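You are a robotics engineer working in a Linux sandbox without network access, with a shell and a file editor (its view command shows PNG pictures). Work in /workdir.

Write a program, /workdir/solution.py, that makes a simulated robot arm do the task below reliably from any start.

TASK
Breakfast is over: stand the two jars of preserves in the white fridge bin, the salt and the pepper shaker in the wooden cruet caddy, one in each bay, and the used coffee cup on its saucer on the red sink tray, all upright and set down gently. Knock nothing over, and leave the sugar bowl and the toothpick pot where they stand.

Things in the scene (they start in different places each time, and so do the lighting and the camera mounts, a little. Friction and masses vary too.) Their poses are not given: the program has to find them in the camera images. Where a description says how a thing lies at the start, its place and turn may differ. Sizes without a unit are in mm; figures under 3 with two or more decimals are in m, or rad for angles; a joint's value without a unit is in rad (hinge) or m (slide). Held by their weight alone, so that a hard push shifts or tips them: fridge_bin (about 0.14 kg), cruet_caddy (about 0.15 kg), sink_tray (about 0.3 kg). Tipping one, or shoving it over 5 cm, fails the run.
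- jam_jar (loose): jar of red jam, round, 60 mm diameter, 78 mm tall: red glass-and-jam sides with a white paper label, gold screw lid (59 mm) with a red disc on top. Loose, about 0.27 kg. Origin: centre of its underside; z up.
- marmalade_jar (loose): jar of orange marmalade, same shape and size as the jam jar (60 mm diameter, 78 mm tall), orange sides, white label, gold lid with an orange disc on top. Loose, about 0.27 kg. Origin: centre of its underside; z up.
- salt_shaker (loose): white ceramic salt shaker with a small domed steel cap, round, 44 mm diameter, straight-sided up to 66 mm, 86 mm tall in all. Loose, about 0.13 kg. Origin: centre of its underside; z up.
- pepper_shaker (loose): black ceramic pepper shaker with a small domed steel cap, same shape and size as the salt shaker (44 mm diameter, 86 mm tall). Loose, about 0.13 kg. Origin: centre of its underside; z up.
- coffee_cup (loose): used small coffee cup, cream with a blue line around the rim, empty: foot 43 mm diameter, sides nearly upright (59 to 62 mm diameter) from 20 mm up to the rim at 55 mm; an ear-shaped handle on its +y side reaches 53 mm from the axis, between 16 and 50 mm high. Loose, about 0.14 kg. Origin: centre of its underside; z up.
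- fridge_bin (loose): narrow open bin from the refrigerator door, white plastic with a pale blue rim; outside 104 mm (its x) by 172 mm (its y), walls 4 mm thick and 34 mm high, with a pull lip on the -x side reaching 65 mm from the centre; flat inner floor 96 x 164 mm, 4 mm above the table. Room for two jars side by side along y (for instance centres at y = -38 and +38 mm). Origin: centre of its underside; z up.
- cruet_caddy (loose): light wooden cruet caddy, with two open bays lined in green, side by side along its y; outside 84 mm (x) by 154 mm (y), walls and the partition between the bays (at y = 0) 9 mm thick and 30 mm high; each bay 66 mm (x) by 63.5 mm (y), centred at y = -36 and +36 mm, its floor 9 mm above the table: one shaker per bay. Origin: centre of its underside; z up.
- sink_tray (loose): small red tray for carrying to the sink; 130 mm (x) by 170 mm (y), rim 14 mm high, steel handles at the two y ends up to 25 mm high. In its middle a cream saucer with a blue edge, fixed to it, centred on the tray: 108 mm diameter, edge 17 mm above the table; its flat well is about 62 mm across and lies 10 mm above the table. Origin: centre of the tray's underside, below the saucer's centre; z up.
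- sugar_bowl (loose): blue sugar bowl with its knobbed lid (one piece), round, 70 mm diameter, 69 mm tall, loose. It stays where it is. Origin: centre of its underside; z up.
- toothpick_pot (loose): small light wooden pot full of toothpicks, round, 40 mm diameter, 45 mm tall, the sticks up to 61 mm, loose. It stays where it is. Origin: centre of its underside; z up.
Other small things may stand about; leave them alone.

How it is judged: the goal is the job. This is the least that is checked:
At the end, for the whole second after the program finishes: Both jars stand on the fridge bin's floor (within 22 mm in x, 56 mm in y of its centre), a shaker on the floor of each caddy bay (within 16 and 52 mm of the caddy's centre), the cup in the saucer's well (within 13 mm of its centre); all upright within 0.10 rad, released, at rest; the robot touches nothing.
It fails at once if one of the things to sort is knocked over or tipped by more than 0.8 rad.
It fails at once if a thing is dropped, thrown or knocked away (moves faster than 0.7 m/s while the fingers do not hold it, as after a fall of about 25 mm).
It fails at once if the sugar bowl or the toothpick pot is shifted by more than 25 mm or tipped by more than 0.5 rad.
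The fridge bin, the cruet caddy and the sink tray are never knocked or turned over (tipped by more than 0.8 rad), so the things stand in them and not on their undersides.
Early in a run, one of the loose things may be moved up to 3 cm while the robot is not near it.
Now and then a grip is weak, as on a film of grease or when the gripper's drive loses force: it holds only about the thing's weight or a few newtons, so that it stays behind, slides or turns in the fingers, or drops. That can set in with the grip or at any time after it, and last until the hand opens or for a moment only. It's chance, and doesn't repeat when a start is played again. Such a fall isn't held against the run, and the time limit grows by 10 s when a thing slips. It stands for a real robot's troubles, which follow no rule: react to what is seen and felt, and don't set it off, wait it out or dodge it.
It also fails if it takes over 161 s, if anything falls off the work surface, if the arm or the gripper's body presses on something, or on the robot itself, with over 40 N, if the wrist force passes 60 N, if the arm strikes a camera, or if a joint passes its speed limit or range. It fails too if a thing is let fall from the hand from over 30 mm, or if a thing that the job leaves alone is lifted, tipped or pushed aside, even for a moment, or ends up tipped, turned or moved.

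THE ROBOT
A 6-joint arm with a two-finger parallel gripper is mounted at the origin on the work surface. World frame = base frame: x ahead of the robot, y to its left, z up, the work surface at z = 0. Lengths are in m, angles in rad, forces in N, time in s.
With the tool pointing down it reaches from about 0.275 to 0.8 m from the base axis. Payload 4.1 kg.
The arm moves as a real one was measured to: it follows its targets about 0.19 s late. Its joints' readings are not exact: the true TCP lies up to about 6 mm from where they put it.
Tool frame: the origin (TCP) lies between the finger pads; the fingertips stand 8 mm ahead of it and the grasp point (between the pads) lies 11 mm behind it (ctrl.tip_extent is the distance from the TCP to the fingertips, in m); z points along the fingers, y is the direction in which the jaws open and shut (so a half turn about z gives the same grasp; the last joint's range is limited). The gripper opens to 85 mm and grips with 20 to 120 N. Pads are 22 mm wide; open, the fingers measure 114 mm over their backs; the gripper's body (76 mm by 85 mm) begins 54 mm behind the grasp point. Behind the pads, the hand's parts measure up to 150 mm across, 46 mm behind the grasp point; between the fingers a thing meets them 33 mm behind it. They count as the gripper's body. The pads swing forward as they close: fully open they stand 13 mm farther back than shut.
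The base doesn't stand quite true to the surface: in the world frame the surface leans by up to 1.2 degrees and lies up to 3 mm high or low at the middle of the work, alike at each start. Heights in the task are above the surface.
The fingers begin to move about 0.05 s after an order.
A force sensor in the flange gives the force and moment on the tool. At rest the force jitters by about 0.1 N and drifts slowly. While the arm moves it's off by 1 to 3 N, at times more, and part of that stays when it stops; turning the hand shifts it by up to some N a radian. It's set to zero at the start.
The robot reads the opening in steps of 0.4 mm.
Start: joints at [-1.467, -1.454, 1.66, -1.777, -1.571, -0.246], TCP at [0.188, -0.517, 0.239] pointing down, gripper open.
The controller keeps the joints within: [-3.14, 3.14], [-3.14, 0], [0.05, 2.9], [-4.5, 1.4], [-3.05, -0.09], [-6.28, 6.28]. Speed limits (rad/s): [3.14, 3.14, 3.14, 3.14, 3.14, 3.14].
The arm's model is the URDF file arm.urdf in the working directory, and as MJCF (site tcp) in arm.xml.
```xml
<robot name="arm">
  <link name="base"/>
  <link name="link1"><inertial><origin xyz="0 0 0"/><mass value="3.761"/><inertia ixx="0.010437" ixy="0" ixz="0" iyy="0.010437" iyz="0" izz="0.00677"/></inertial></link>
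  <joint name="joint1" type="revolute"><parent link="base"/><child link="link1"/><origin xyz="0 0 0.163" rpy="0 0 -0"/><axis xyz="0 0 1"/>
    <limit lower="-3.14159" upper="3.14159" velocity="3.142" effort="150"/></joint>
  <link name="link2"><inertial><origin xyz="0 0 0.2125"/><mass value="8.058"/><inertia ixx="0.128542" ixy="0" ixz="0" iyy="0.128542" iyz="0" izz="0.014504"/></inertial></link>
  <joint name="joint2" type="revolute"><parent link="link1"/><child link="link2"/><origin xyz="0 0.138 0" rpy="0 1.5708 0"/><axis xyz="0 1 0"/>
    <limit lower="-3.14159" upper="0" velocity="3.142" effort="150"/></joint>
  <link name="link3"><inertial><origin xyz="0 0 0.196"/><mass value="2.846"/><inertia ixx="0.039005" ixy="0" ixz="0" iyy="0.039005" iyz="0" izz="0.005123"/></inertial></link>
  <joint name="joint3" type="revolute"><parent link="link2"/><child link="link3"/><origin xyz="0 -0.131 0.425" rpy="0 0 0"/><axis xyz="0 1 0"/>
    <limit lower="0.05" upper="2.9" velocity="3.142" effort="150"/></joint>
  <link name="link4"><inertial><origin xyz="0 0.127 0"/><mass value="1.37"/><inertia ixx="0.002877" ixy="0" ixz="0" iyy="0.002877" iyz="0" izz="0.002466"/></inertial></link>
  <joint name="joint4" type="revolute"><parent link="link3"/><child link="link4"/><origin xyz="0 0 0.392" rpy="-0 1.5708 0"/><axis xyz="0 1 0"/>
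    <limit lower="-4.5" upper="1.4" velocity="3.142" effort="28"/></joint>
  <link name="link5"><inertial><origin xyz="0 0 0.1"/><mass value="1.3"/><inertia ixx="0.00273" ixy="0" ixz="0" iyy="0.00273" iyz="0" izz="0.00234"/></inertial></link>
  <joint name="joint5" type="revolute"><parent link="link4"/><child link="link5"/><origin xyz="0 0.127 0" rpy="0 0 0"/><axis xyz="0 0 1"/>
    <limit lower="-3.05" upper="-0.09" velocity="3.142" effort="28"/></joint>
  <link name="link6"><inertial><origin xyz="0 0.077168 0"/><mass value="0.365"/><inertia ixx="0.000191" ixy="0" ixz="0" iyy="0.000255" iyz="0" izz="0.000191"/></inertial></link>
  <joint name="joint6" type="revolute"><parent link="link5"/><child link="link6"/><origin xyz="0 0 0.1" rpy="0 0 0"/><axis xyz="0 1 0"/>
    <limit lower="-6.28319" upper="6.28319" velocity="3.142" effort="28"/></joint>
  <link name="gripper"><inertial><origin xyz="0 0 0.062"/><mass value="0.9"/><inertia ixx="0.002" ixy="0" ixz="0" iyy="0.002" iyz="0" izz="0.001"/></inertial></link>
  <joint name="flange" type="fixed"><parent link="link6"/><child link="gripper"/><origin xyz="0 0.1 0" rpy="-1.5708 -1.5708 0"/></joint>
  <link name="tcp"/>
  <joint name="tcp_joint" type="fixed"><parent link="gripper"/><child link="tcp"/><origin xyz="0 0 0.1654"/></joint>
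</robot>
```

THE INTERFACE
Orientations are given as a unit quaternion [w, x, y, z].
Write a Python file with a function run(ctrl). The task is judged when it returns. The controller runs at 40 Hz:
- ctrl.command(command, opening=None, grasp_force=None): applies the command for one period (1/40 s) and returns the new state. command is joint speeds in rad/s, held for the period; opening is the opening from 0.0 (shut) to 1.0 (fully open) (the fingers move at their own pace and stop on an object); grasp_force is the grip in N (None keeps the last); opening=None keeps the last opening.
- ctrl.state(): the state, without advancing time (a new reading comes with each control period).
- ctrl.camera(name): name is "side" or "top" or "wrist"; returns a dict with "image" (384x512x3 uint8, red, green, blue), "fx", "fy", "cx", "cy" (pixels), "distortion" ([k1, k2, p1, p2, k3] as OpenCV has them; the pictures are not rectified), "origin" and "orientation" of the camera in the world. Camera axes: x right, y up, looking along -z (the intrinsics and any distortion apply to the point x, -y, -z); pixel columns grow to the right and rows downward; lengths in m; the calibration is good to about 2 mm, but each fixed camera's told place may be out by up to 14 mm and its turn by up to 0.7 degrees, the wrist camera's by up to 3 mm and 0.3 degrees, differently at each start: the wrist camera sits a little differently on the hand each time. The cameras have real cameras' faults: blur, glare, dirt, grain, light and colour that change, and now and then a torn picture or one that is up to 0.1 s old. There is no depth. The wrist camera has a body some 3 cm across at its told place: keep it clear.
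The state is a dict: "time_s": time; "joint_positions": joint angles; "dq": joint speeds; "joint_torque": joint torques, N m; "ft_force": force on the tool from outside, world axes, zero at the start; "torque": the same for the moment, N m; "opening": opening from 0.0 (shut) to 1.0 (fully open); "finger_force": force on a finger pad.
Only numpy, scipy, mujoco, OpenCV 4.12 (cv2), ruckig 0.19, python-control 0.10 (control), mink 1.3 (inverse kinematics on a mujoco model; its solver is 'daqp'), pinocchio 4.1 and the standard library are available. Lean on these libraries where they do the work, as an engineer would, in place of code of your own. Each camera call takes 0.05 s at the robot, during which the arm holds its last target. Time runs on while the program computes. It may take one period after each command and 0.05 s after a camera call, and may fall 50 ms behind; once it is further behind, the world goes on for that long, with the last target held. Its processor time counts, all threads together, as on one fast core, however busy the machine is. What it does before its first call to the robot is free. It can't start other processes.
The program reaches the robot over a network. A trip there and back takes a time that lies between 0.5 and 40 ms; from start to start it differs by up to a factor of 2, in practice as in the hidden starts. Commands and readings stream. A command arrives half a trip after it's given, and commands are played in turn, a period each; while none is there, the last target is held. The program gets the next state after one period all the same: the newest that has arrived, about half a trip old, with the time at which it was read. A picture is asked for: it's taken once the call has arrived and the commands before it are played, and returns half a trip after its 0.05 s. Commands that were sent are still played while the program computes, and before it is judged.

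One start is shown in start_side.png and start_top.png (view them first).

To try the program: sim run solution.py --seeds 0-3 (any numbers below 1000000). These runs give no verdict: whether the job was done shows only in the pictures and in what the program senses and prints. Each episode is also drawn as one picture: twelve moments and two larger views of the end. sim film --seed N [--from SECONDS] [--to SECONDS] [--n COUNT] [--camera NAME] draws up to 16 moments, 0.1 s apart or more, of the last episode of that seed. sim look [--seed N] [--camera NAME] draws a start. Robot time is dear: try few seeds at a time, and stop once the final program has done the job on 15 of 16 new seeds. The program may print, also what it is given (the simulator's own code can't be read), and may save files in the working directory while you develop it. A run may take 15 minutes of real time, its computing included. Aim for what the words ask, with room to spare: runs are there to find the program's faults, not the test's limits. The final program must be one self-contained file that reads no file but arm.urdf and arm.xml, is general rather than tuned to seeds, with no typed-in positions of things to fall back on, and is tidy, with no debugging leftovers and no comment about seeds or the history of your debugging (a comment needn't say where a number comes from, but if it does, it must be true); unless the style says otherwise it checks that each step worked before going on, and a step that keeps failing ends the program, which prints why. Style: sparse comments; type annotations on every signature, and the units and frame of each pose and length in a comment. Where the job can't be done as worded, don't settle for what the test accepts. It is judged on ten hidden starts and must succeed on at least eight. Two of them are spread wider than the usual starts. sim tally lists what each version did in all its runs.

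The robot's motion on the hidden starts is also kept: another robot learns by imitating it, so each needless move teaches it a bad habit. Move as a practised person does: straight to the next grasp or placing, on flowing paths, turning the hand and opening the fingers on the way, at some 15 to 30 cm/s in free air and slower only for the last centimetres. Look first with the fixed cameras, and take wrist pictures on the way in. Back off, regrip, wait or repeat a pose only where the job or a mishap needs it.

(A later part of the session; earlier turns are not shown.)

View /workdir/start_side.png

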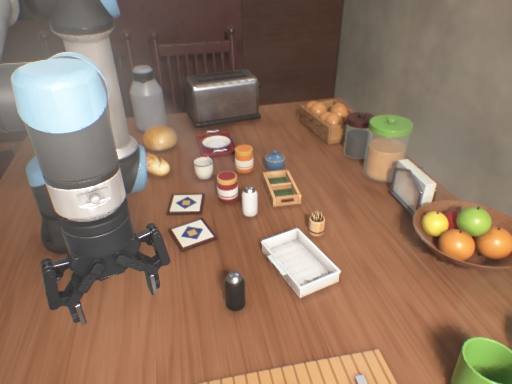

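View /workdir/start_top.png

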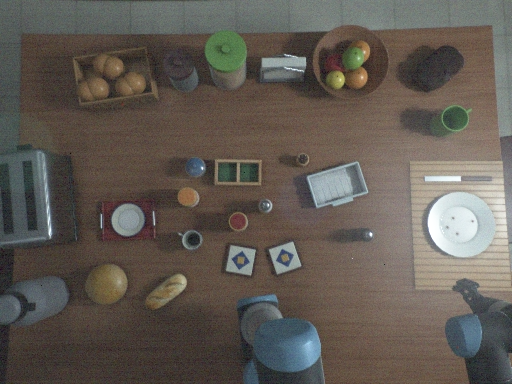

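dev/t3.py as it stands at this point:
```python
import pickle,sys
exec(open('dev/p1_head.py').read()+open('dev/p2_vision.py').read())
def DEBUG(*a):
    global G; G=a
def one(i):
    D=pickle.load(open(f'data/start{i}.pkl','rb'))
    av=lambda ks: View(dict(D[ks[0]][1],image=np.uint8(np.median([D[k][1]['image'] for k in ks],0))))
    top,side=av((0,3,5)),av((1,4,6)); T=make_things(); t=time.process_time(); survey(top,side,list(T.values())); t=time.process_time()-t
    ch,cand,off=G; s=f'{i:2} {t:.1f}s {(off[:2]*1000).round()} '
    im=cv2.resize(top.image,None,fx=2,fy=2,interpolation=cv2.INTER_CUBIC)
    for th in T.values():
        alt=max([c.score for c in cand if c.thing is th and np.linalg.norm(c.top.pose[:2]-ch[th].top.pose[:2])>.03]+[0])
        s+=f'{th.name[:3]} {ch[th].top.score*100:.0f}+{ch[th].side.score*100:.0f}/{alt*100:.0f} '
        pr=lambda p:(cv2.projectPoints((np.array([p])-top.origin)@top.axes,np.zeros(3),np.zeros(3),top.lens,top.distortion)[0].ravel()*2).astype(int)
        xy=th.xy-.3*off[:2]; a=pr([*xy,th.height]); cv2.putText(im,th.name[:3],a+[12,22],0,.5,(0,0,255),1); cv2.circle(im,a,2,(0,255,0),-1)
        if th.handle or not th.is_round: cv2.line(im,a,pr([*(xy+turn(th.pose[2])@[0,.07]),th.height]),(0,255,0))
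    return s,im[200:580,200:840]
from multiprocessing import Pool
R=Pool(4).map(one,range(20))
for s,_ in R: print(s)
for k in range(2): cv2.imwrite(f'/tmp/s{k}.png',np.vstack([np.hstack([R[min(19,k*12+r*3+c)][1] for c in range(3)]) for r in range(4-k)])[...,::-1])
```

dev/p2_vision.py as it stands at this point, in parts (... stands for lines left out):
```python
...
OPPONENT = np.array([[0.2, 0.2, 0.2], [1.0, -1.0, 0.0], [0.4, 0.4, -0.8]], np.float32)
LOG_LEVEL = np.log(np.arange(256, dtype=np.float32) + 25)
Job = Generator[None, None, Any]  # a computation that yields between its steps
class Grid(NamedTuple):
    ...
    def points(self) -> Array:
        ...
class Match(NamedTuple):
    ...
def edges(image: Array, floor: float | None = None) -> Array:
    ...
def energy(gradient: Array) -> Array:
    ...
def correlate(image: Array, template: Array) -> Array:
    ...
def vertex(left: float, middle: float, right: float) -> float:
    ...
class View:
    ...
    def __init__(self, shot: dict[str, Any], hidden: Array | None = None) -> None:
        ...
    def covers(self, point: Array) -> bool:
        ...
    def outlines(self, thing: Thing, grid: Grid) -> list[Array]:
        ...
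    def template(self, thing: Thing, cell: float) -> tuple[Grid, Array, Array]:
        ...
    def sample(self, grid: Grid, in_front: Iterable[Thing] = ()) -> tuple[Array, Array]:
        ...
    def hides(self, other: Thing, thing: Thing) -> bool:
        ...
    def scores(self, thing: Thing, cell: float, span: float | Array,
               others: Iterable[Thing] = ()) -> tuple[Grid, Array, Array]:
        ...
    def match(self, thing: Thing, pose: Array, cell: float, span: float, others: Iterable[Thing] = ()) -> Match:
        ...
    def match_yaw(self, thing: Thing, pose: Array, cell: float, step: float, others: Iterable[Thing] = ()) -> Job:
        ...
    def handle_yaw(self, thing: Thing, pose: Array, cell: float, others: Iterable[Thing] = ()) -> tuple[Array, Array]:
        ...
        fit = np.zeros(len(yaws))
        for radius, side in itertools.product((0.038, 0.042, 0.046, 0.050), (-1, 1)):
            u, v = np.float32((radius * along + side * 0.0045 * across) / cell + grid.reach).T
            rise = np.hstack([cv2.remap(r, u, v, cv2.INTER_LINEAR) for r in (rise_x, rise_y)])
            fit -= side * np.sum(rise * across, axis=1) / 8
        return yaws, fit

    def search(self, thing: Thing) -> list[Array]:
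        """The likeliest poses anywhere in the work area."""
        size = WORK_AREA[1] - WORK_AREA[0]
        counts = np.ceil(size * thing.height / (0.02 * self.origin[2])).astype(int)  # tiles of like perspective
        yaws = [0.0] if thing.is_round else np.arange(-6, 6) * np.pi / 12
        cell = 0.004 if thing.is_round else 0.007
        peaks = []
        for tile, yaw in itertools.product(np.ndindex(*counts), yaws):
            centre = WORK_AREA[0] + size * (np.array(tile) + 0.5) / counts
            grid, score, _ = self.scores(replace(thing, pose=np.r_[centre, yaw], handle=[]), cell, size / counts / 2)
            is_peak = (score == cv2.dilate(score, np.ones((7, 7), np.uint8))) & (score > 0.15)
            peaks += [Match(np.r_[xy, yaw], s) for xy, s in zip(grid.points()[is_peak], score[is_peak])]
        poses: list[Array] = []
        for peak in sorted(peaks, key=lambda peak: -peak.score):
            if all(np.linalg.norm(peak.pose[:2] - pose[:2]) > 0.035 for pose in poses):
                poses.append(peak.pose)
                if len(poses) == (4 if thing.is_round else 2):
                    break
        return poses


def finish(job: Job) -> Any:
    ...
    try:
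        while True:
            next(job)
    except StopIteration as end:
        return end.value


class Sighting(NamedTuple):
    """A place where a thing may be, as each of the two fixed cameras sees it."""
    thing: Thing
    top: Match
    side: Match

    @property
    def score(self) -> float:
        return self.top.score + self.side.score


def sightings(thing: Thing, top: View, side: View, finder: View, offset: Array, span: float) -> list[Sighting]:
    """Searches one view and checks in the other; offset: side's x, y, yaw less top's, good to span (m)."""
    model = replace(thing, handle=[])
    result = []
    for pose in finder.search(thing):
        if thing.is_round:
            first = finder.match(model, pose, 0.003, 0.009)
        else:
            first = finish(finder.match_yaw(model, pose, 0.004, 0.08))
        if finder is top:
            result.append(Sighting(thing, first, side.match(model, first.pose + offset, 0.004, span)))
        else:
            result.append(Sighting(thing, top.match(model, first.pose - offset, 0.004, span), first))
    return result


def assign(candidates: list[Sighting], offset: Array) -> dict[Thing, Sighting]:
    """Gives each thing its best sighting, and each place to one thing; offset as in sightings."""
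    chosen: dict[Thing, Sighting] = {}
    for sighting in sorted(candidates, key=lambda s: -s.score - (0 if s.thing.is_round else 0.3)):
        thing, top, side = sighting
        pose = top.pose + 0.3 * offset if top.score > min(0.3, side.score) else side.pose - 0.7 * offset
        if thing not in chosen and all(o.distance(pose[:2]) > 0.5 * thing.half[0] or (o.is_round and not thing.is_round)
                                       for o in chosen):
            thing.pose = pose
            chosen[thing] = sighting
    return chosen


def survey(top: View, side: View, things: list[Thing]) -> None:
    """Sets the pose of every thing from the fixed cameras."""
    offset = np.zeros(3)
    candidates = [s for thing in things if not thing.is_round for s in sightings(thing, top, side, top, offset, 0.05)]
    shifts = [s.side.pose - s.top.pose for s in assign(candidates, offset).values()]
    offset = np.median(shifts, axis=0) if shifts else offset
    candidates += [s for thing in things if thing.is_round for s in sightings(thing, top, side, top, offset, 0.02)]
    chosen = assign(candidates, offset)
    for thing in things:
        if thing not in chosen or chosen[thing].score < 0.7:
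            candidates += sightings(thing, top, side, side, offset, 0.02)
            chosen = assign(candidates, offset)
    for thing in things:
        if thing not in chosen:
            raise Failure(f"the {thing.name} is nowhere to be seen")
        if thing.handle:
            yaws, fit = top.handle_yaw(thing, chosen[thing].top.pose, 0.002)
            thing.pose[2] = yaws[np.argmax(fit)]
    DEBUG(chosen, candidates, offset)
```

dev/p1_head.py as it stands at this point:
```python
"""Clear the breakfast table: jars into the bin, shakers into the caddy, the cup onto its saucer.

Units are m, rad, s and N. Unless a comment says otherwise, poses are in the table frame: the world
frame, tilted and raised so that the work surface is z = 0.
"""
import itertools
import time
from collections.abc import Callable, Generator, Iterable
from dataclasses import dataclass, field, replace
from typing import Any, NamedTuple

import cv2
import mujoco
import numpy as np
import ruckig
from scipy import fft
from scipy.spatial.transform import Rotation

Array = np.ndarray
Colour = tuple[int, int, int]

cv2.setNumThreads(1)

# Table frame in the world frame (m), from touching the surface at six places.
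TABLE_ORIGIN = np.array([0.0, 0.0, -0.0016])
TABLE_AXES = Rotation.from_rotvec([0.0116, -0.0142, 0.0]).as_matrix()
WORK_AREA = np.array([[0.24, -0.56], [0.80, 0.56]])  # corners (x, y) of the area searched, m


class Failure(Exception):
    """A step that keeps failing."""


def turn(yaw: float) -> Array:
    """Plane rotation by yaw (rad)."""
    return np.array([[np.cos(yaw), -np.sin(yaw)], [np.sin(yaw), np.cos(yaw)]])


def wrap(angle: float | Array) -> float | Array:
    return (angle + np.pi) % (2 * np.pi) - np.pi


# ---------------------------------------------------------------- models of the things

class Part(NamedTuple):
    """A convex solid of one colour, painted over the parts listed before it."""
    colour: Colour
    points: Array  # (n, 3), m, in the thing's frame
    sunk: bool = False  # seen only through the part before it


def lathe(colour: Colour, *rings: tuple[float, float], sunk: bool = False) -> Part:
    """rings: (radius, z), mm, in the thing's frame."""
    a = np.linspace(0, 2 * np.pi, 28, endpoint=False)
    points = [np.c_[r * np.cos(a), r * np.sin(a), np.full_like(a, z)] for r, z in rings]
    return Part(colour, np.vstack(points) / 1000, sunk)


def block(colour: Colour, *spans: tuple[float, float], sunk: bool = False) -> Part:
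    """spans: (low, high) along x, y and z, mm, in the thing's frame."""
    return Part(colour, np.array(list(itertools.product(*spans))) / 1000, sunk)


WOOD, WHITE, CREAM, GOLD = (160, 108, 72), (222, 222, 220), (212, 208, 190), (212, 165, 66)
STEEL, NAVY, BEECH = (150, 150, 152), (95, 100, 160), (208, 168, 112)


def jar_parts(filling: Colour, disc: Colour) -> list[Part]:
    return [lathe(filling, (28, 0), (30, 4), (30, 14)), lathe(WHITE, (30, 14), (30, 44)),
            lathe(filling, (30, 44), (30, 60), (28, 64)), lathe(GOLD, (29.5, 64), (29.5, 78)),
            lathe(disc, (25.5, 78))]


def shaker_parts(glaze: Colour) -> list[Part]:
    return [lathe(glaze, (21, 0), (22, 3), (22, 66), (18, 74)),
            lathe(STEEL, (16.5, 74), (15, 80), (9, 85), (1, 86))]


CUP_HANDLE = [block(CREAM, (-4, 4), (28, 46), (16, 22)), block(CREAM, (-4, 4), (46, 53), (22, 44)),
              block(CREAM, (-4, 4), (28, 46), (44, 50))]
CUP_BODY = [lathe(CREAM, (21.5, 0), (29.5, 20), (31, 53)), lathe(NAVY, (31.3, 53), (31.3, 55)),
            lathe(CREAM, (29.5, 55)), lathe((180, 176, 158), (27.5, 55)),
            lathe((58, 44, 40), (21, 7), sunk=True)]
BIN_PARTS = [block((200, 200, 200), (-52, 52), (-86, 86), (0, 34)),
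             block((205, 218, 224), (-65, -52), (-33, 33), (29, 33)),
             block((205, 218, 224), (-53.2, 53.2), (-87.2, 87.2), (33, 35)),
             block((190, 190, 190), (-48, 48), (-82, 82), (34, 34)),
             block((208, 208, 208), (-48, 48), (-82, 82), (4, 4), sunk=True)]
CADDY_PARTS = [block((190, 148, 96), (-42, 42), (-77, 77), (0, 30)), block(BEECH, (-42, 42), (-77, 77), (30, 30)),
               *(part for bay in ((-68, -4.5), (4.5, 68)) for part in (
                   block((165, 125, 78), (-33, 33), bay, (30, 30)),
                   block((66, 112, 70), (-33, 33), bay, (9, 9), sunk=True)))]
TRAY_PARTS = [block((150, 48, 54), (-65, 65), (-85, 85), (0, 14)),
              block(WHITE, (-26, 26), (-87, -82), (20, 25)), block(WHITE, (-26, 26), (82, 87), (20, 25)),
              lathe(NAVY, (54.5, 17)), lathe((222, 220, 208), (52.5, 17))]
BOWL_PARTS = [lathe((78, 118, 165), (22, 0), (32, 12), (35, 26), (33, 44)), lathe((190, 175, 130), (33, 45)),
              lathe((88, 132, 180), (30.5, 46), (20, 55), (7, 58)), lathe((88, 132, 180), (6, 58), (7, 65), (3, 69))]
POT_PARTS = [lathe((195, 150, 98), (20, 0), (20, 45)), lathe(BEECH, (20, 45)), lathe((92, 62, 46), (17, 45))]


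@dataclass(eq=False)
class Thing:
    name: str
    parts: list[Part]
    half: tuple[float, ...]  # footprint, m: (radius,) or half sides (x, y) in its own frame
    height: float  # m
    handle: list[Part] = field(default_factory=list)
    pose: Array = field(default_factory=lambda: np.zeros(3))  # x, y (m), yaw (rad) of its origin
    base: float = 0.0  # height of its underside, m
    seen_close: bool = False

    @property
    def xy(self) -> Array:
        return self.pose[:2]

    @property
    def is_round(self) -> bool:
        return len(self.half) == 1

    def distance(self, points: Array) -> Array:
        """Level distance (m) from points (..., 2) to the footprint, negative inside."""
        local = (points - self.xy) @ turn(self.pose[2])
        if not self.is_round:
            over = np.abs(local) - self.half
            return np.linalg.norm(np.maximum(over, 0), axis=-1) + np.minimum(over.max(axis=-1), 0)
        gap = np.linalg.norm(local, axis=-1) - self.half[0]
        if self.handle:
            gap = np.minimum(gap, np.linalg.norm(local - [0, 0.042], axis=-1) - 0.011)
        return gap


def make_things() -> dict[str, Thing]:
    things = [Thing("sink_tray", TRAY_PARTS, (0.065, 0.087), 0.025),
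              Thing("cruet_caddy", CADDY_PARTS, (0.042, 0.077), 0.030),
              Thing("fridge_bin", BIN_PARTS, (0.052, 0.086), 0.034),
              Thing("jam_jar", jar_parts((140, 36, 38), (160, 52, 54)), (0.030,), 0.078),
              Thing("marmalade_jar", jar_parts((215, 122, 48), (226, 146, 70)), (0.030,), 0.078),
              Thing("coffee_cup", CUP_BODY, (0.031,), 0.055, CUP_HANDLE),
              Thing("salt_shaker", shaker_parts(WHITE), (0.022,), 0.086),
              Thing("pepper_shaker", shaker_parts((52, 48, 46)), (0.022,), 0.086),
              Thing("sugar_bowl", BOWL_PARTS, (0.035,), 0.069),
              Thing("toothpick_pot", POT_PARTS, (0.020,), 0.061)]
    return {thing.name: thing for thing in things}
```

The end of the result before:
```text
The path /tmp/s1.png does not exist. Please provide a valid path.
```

```bash
cd /workdir; python - <<'E'
s=open('dev/p2_vision.py').read()
s=s.replace("    DEBUG(chosen, candidates, offset)\n","").replace("    for thing in things:\n        if thing not in chosen:\n            raise","    DEBUG(chosen, candidates, offset)\n    for thing in things:\n        if thing not in chosen:\n            raise")
open('dev/p2_vision.py','w').write(s)
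s=open('dev/t3.py').read()
s=s.replace(" survey(top,side,list(T.values())); t=time","\n    try: survey(top,side,list(T.values()))\n    except Failure as e: print(i,e)\n    t=time").replace("        alt=max","        if th not in ch: continue\n        alt=max")
open('dev/t3.py','w').write(s)
E
OMP_NUM_THREADS=1 python dev/t3.py
```

View /tmp/s0.png

View /tmp/s1.png

```text
11 the toothpick_pot is nowhere to be seen
 0 1.4s [  9. -46.] sin 73+46/48 cru 65+44/79 fri 69+49/56 jam 50+51/32 mar 50+46/83 cof 74+62/71 sal 67+67/87 pep 51+51/76 sug 71+51/103 too 18+36/98 
 1 1.3s [-16. -15.] sin 63+58/35 cru 61+41/46 fri 62+69/42 jam 51+65/73 mar 56+54/85 cof 69+62/90 sal 70+47/98 pep 61+69/79 sug 69+71/90 too 41+41/93 
 2 1.3s [-4.  4.] sin 72+78/37 cru 65+64/64 fri 69+75/62 jam 47+66/35 mar 40+59/75 cof 70+70/91 sal 70+78/101 pep 59+66/71 sug 66+76/99 too 39+50/92 
 3 1.0s [  0. -13.] sin 74+49/46 cru 55+57/38 fri 67+60/54 jam 54+31/34 mar 61+49/54 cof 73+68/80 sal 55+69/102 pep 57+63/71 sug 67+68/92 too 34+39/89 
 4 1.3s [  2. -17.] sin 70+71/50 cru 54+52/70 fri 68+72/66 jam 57+65/37 mar 48+52/96 cof 65+68/81 sal 66+72/97 pep 57+60/78 sug 64+70/83 too 51+29/92 
 5 1.3s [-1.  3.] sin 75+67/46 cru 58+47/57 fri 64+80/66 jam 59+70/44 mar 40+53/39 cof 71+63/91 sal 68+75/107 pep 44+57/67 sug 66+70/85 too 50+44/105 
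 6 1.2s [-10.   6.] sin 74+49/52 cru 64+48/49 fri 62+73/67 jam 56+66/35 mar 53+56/92 cof 73+61/93 sal 61+76/107 pep 55+55/70 sug 66+73/90 too 26+42/105 
 7 1.2s [11. 13.] sin 72+67/38 cru 64+48/50 fri 59+61/60 jam 58+66/35 mar 39+53/95 cof 71+62/84 sal 62+66/96 pep 58+58/79 sug 71+65/93 too 34+42/108 
 8 1.3s [ -6. -20.] sin 72+72/39 cru 61+57/42 fri 68+62/69 jam 65+68/32 mar 60+53/98 cof 73+60/85 sal 64+63/98 pep 56+60/74 sug 68+71/94 too 53+50/80 
 9 1.3s [-28.  -8.] sin 74+63/34 cru 61+64/65 fri 68+72/65 jam 44+37/30 mar 49+54/47 cof 69+69/94 sal 69+74/104 pep 41+75/70 sug 70+67/99 too 34+37/102 
10 1.0s [ 1. 14.] sin 74+52/46 cru 62+55/60 fri 66+66/62 jam 50+61/36 mar 37+64/89 cof 74+66/80 sal 73+70/89 pep 47+74/65 sug 63+65/97 too 42+51/101 
11 1.3s [-15.  -5.] sin 76+57/38 cru 68+64/65 fri 81+66/68 jam 48+67/35 mar 46+46/84 cof 74+69/90 sal 76+65/107 pep 58+46/70 sug 71+70/97 
12 1.2s [-21. -13.] sin 77+69/42 cru 66+60/82 fri 66+73/68 jam 57+70/36 mar 46+67/94 cof 71+63/84 sal 65+73/101 pep 61+64/69 sug 67+72/89 too 33+46/98 
13 1.2s [19.  6.] sin 69+74/52 cru 54+60/44 fri 75+67/63 jam 43+64/48 mar 47+55/43 cof 60+63/89 sal 40+33/103 pep 50+68/53 sug 67+75/93 too 30+44/87 
14 0.9s [ -6. -18.] sin 76+60/35 cru 64+56/61 fri 71+60/65 jam 61+65/40 mar 52+58/39 cof 73+53/80 sal 58+69/106 pep 56+60/77 sug 68+64/92 too 52+40/96 
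15 1.2s [ -8. -27.] sin 74+58/48 cru 63+65/45 fri 68+71/58 jam 57+54/52 mar 44+61/83 cof 70+63/78 sal 69+63/97 pep 50+40/51 sug 69+62/89 too 32+12/109 
16 1.1s [10.  0.] sin 74+59/45 cru 67+55/42 fri 76+76/65 jam 49+68/39 mar 42+54/34 cof 71+55/90 sal 76+72/105 pep 55+58/75 sug 72+68/101 too 39+52/92 
17 1.0s [  4. -23.] sin 75+71/47 cru 53+54/42 fri 64+63/50 jam 55+69/38 mar 50+53/89 cof 71+59/84 sal 63+69/105 pep 63+48/76 sug 66+69/96 too 37+44/102 
18 1.1s [ -8. -16.] sin 73+59/45 cru 55+46/44 fri 70+79/60 jam 54+70/40 mar 56+54/80 cof 70+67/84 sal 63+75/99 pep 52+69/78 sug 70+71/104 too 24+48/95 
19 1.2s [-3.  9.] sin 76+74/56 cru 54+65/59 fri 77+65/77 jam 46+69/40 mar 15+44/41 cof 70+62/88 sal 74+64/100 pep 58+67/81 sug 69+63/102 too 30+45/98
```

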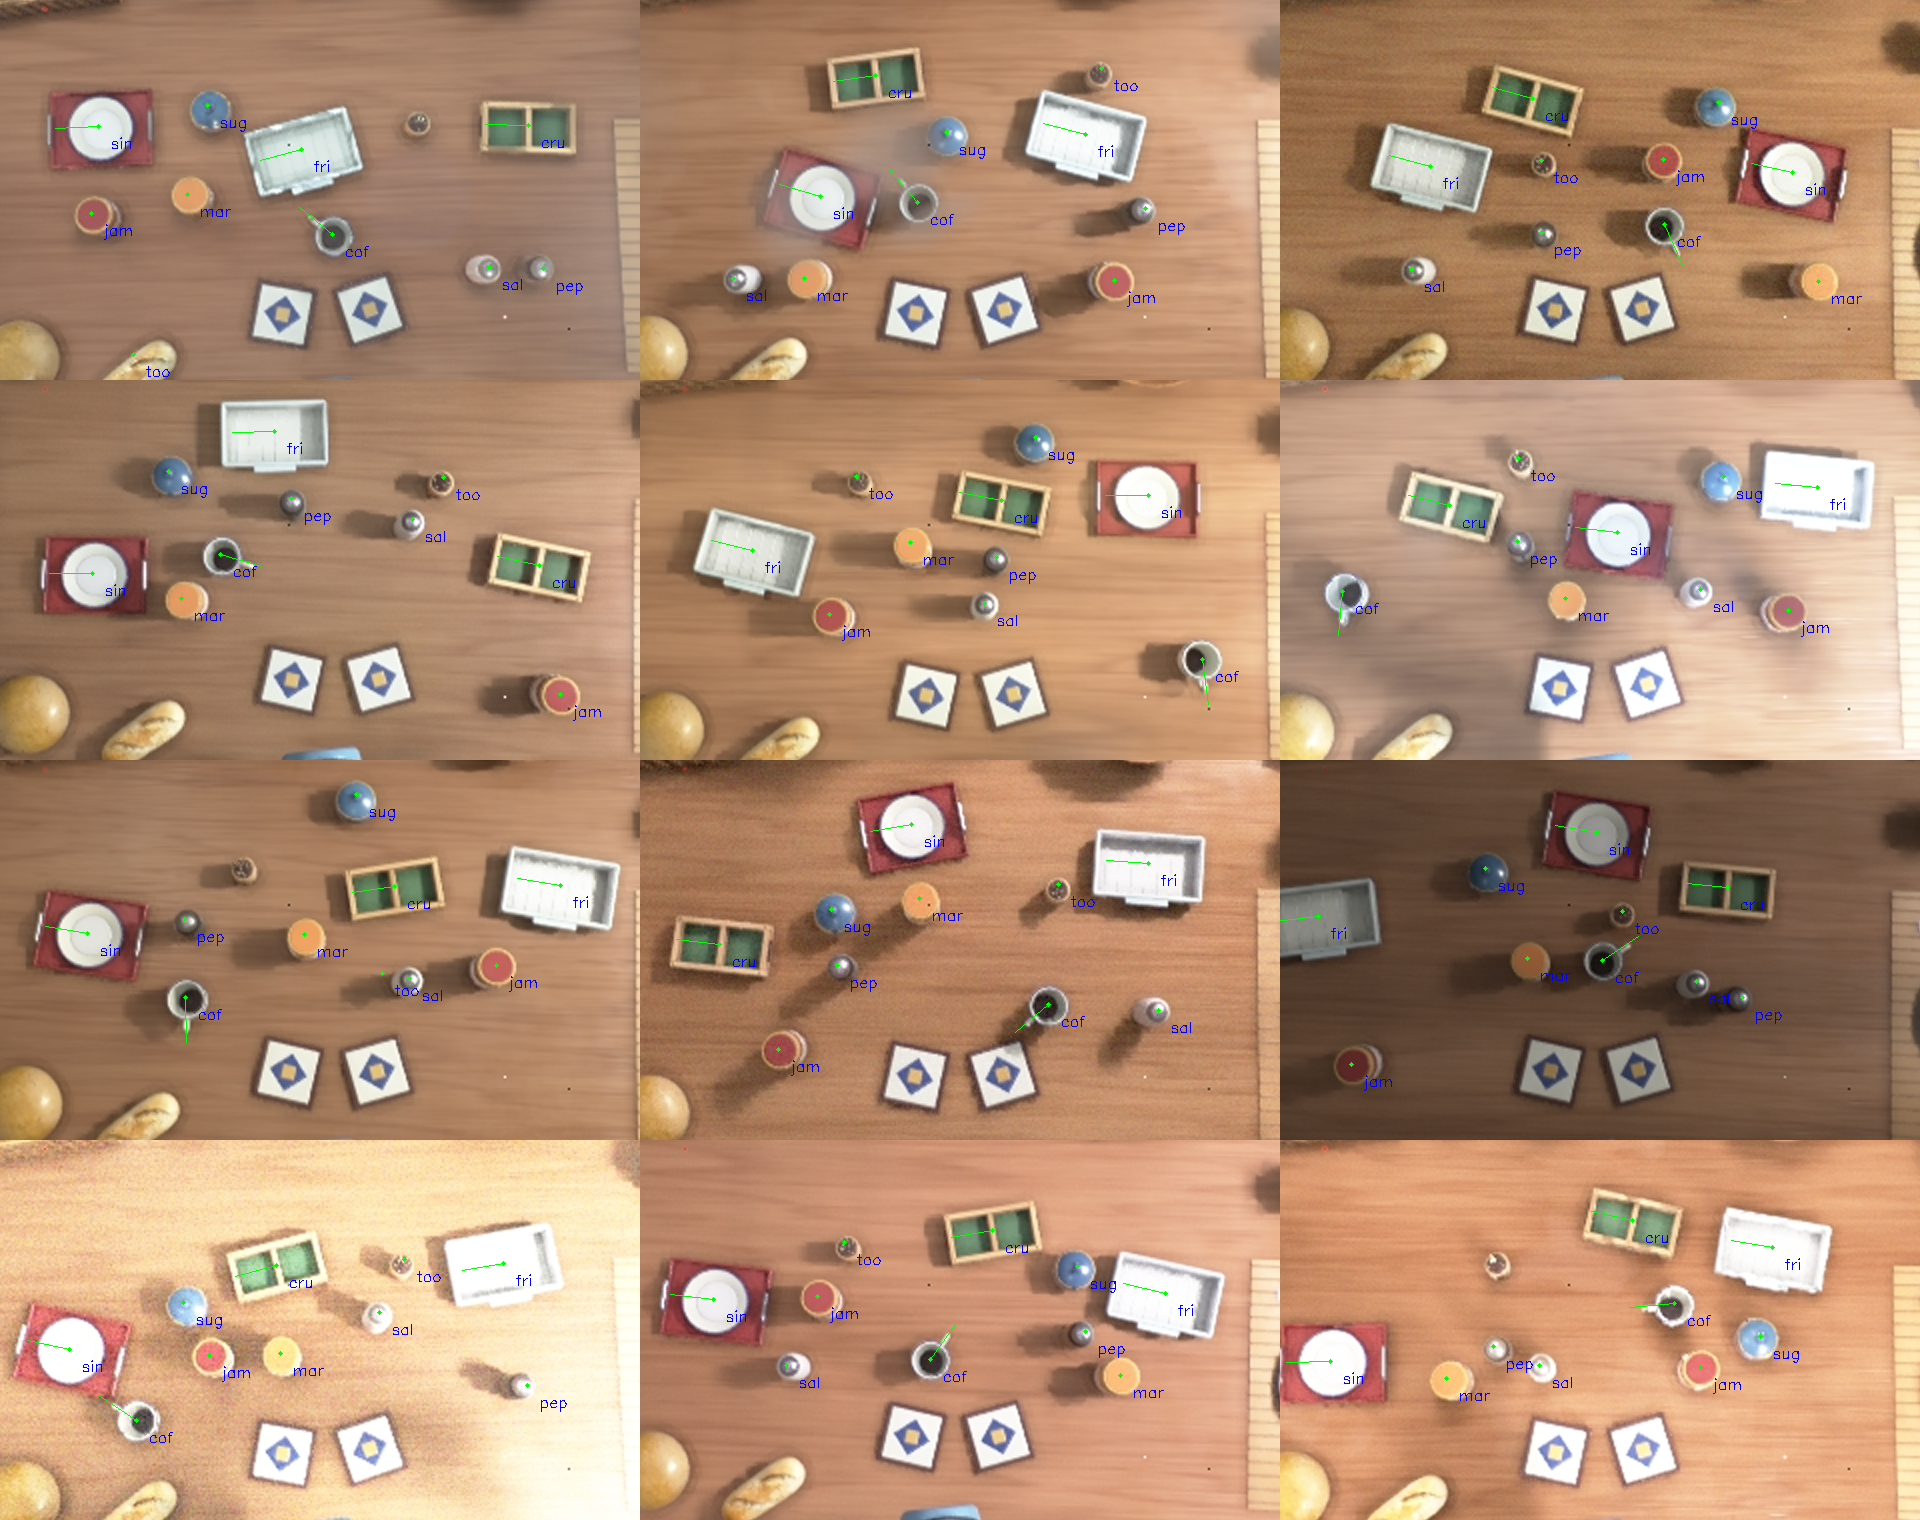

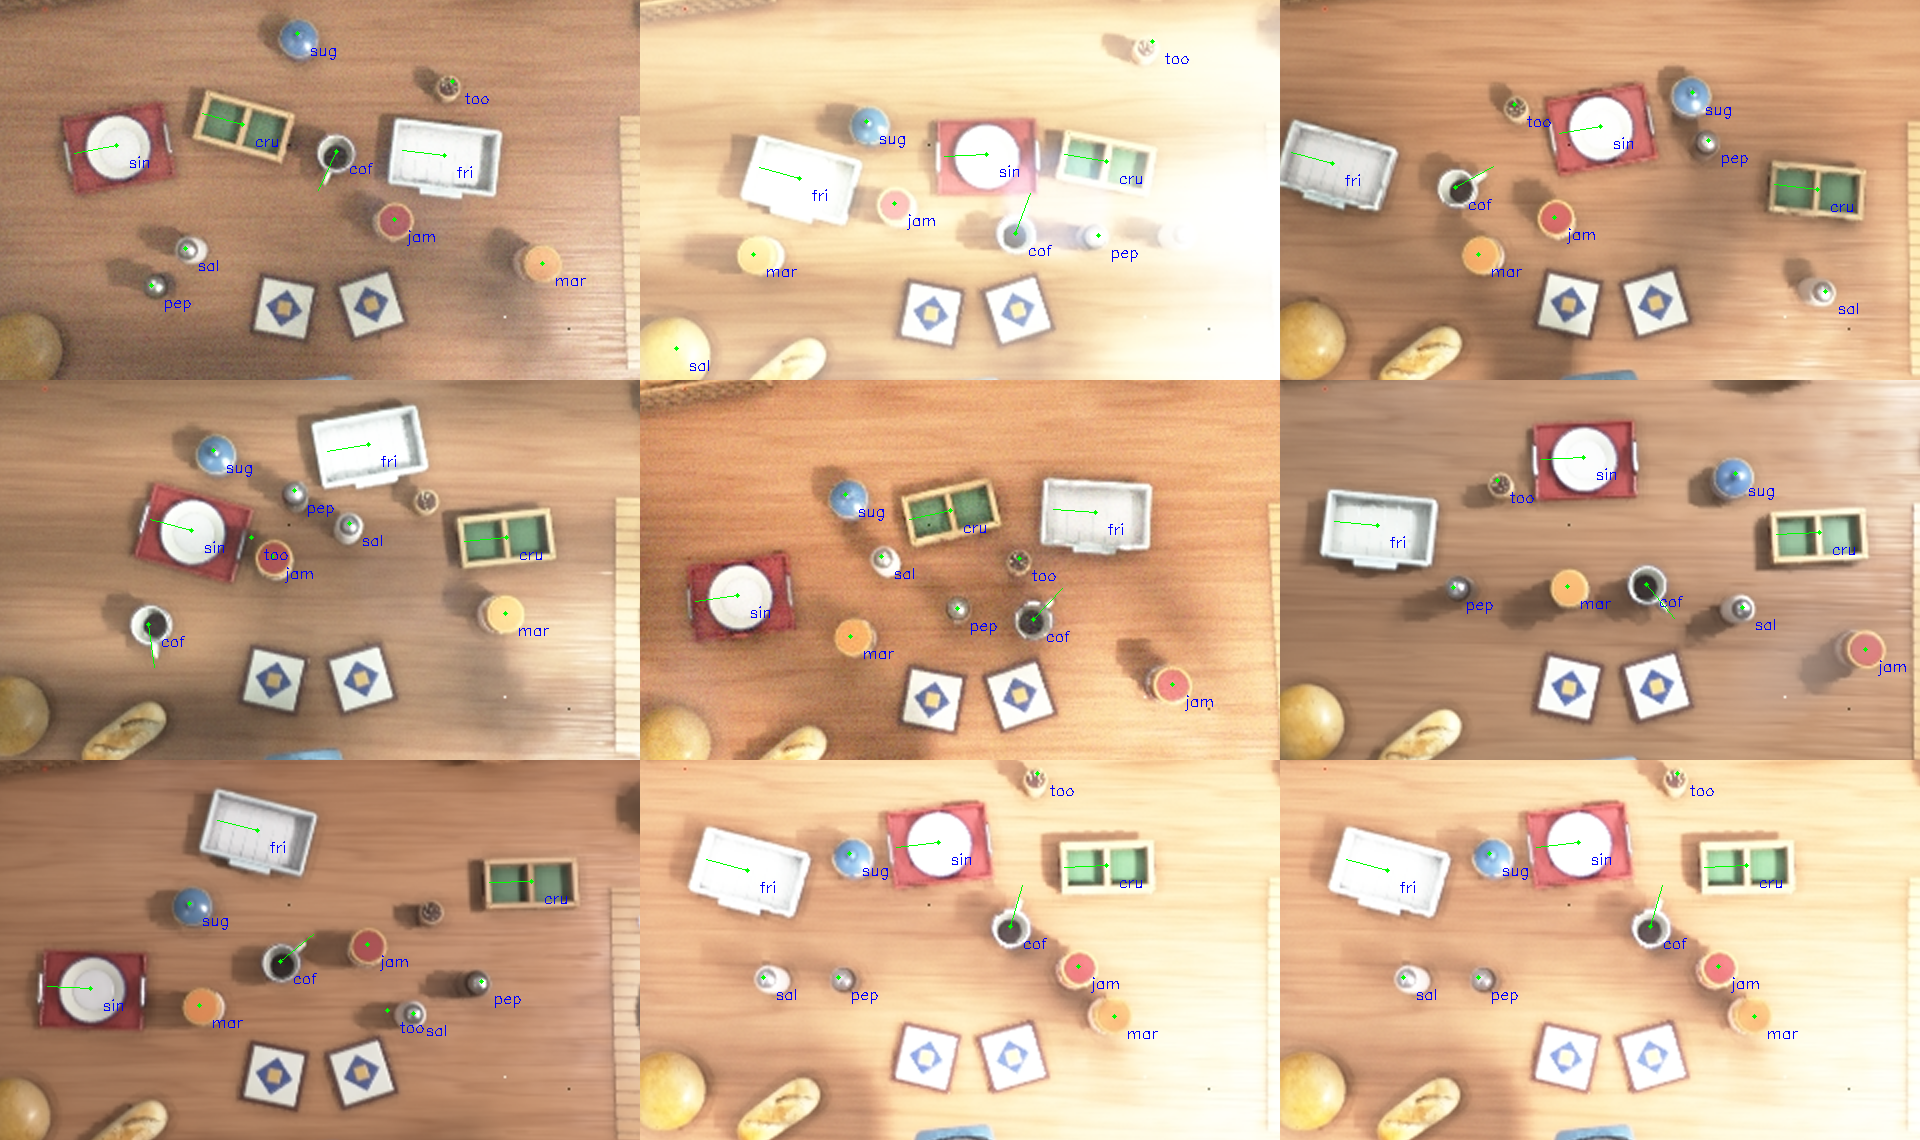

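```bash
cd /workdir; python - <<'E'
s=open('dev/p2_vision.py').read()
s=s.replace('''    def search(self, thing: Thing) -> list[Array]:
        """The likeliest poses anywhere in the work area."""''','''    def search(self, thing: Thing, is_free: Callable[[Array], bool]) -> list[Array]:
        """The likeliest poses at free places (x, y in m) anywhere in the work area."""''')
s=s.replace("            if all(np.linalg.norm(peak.pose[:2] - pose[:2]) > 0.035 for pose in poses):","            if all(np.linalg.norm(peak.pose[:2] - pose[:2]) > 0.035 for pose in poses) and is_free(peak.pose[:2]):")
s=s[:s.index("class Sighting")]+'''class Sighting(NamedTuple):
    """A place where a thing may be, as each of the two fixed cameras sees it."""
    thing: Thing
    top: Match
    side: Match

    @property
    def score(self) -> float:
        return self.top.score + self.side.score


class Survey:
    """Finds all things with the two fixed cameras."""
    SURE = 1.05  # a summed score that leaves no doubt

    def __init__(self, top: View, side: View) -> None:
        self.top, self.side = top, side
        self.offset = np.zeros(3)  # a pose in the side view less the same in the top view: x, y (m), yaw (rad)
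        self.candidates: list[Sighting] = []
        self.chosen: dict[Thing, Sighting] = {}

    def locate(self, things: list[Thing]) -> None:
        """Sets the pose of every thing."""
        for thing in things:
            if not thing.is_round:
                self.search(thing, self.top, 0.06)
        if self.chosen:
            self.offset = np.median([s.side.pose - s.top.pose for s in self.chosen.values()], axis=0)
        for thing in things:
            if thing.is_round:
                self.search(thing, self.top, 0.02)
        for thing in things:
            if thing not in self.chosen or self.chosen[thing].score < (0.6 if thing.name == "toothpick_pot" else 0.9):
                self.search(thing, self.side, 0.02)
        DEBUG(self.chosen, self.candidates, self.offset)
        for thing in things:
            if thing not in self.chosen:
                raise Failure(f"the {thing.name} is nowhere to be seen")
            if thing.handle:
                yaws, fit = self.top.handle_yaw(thing, self.chosen[thing].top.pose, 0.002)
                thing.pose[2] = yaws[np.argmax(fit)]

    def search(self, thing: Thing, finder: View, span: float) -> None:
        """Searches one view, and checks within span (m) of each find in the other."""
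        model = replace(thing, handle=[])
        taken = [s.thing for s in self.chosen.values() if s.score > self.SURE and s.thing is not thing]
        for pose in finder.search(thing, lambda xy: all(other.distance(xy) > 0.005 for other in taken)):
            if thing.is_round:
                find = finder.match(model, pose, 0.003, 0.009)
            else:
                find = finish(finder.match_yaw(model, pose, 0.004, 0.08))
            if finder is self.top:
                self.candidates.append(Sighting(thing, find, self.side.match(model, find.pose + self.offset, 0.004, span)))
            else:
                self.candidates.append(Sighting(thing, self.top.match(model, find.pose - self.offset, 0.004, span), find))
        self.assign()

    def assign(self) -> None:
        """Gives each thing its best sighting and each place to one thing, containers first."""
        self.chosen = {}
        for sighting in sorted(self.candidates, key=lambda s: (s.thing.is_round, -s.score)):
            thing, top, side = sighting
            pose = top.pose + 0.3 * self.offset if top.score > 0.6 * side.score else side.pose - 0.7 * self.offset
            if thing not in self.chosen and all(o.distance(pose[:2]) > 0.8 * thing.half[0] for o in self.chosen):
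                thing.pose = pose
                self.chosen[thing] = sighting


'''
open('dev/p2_vision.py','w').write(s)
s=open('dev/t3.py').read().replace("survey(top,side,list(T.values()))","Survey(top,side).locate(list(T.values()))")
open('dev/t3.py','w').write(s)
E
sed -i 's/\[\[0.24, -0.56\]/[[0.26, -0.56]/' dev/p1_head.py
OMP_NUM_THREADS=1 python dev/t3.py; python dev/t1.py 2>&1 | tail -1
```

View /tmp/s1.png

```text
 0 1.6s [  9. -46.] sin 73+55/48 cru 65+44/79 fri 70+50/58 jam 51+51/53 mar 51+47/84 cof 75+62/71 sal 66+68/86 pep 51+51/76 sug 71+51/46 too 17+28/68 
 1 1.6s [-16. -14.] sin 63+58/35 cru 61+41/46 fri 62+69/64 jam 51+65/73 mar 56+54/40 cof 70+62/91 sal 71+47/98 pep 61+69/79 sug 69+71/53 too 41+40/63 
 2 1.5s [-5.  4.] sin 72+78/37 cru 64+64/67 fri 68+75/62 jam 46+66/23 mar 40+59/39 cof 69+70/91 sal 71+78/101 pep 59+66/73 sug 66+76/54 too 43+48/47 
 3 1.6s [  0. -13.] sin 74+49/46 cru 55+57/38 fri 67+60/53 jam 26+67/69 mar 62+49/55 cof 73+68/79 sal 55+69/101 pep 56+63/71 sug 67+68/47 too 35+38/66 
 4 1.4s [  2. -17.] sin 69+71/50 cru 55+52/81 fri 68+72/66 jam 58+65/61 mar 47+52/42 cof 65+68/81 sal 67+72/97 pep 57+60/78 sug 64+70/51 too 51+29/49 
 5 1.1s [-1.  3.] sin 75+68/46 cru 58+47/57 fri 64+80/66 jam 60+70/27 mar 39+53/34 cof 71+63/91 sal 70+75/107 pep 45+57/67 sug 66+70/51 too 50+44/59 
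 6 1.2s [-10.   6.] sin 74+49/52 cru 64+48/53 fri 62+73/72 jam 56+66/50 mar 53+56/43 cof 74+61/93 sal 61+76/107 pep 55+55/72 sug 66+73/53 too 37+41/67 
 7 1.0s [11. 13.] sin 72+67/38 cru 64+48/51 fri 59+61/58 jam 58+66/23 mar 40+53/45 cof 72+62/84 sal 60+66/96 pep 57+58/79 sug 71+65/54 too 37+41/48 
 8 1.1s [ -6. -20.] sin 72+72/48 cru 61+57/43 fri 68+61/61 jam 63+68/59 mar 59+53/32 cof 71+60/85 sal 65+63/98 pep 56+60/74 sug 68+71/47 too 52+50/43 
 9 1.2s [-28.  -8.] sin 74+64/45 cru 61+64/77 fri 68+72/65 jam 44+37/32 mar 50+54/39 cof 70+69/94 sal 69+74/104 pep 42+75/49 sug 70+67/60 too 34+36/47 
10 0.9s [ 1. 14.] sin 74+52/46 cru 62+55/60 fri 66+66/62 jam 50+61/23 mar 37+64/42 cof 73+66/79 sal 74+70/89 pep 47+74/72 sug 63+65/53 too 44+50/55 
11 0.9s [-15.  -5.] sin 76+57/38 cru 68+64/65 fri 81+66/68 jam 48+67/26 mar 46+46/33 cof 72+69/89 sal 77+65/107 pep 58+46/78 sug 72+70/61 too 43+31/46 
12 1.6s [-21. -13.] sin 77+69/42 cru 67+60/97 fri 66+72/68 jam 57+71/26 mar 46+67/38 cof 71+63/84 sal 66+73/102 pep 61+64/52 sug 68+72/44 too 32+46/65 
13 1.5s [19.  6.] sin 69+74/53 cru 55+60/44 fri 75+67/62 jam 44+64/47 mar 48+55/37 cof 60+63/90 sal 43+78/103 pep 50+68/53 sug 68+75/72 too 31+44/59 
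14 1.2s [ -6. -18.] sin 76+61/36 cru 64+56/61 fri 71+60/67 jam 61+65/30 mar 51+58/38 cof 73+53/80 sal 58+68/106 pep 57+60/55 sug 67+64/47 too 53+40/52 
15 1.4s [ -8. -27.] sin 74+58/48 cru 63+65/46 fri 68+71/66 jam 57+54/29 mar 44+61/38 cof 70+63/77 sal 69+63/97 pep 51+41/51 sug 69+62/52 too 36+34/49 
16 1.0s [10.  0.] sin 74+59/34 cru 67+55/42 fri 76+76/68 jam 49+68/25 mar 43+54/32 cof 70+55/90 sal 75+72/105 pep 56+58/59 sug 72+68/51 too 40+53/42 
17 1.1s [  4. -23.] sin 75+70/49 cru 53+54/42 fri 64+63/50 jam 56+69/31 mar 51+53/40 cof 71+59/84 sal 64+69/105 pep 62+48/77 sug 66+69/51 too 36+44/79 
18 1.1s [ -8. -16.] sin 73+59/46 cru 54+46/44 fri 69+79/60 jam 55+70/66 mar 56+54/42 cof 71+67/84 sal 62+75/98 pep 52+69/76 sug 70+71/56 too 35+26/62 
19 1.3s [-3.  9.] sin 76+74/56 cru 53+65/59 fri 77+65/77 jam 47+69/73 mar 16+44/41 cof 70+62/87 sal 74+64/100 pep 58+67/62 sug 69+64/64 too 34+43/56 
NameError: name 'COARSE' is not defined
```

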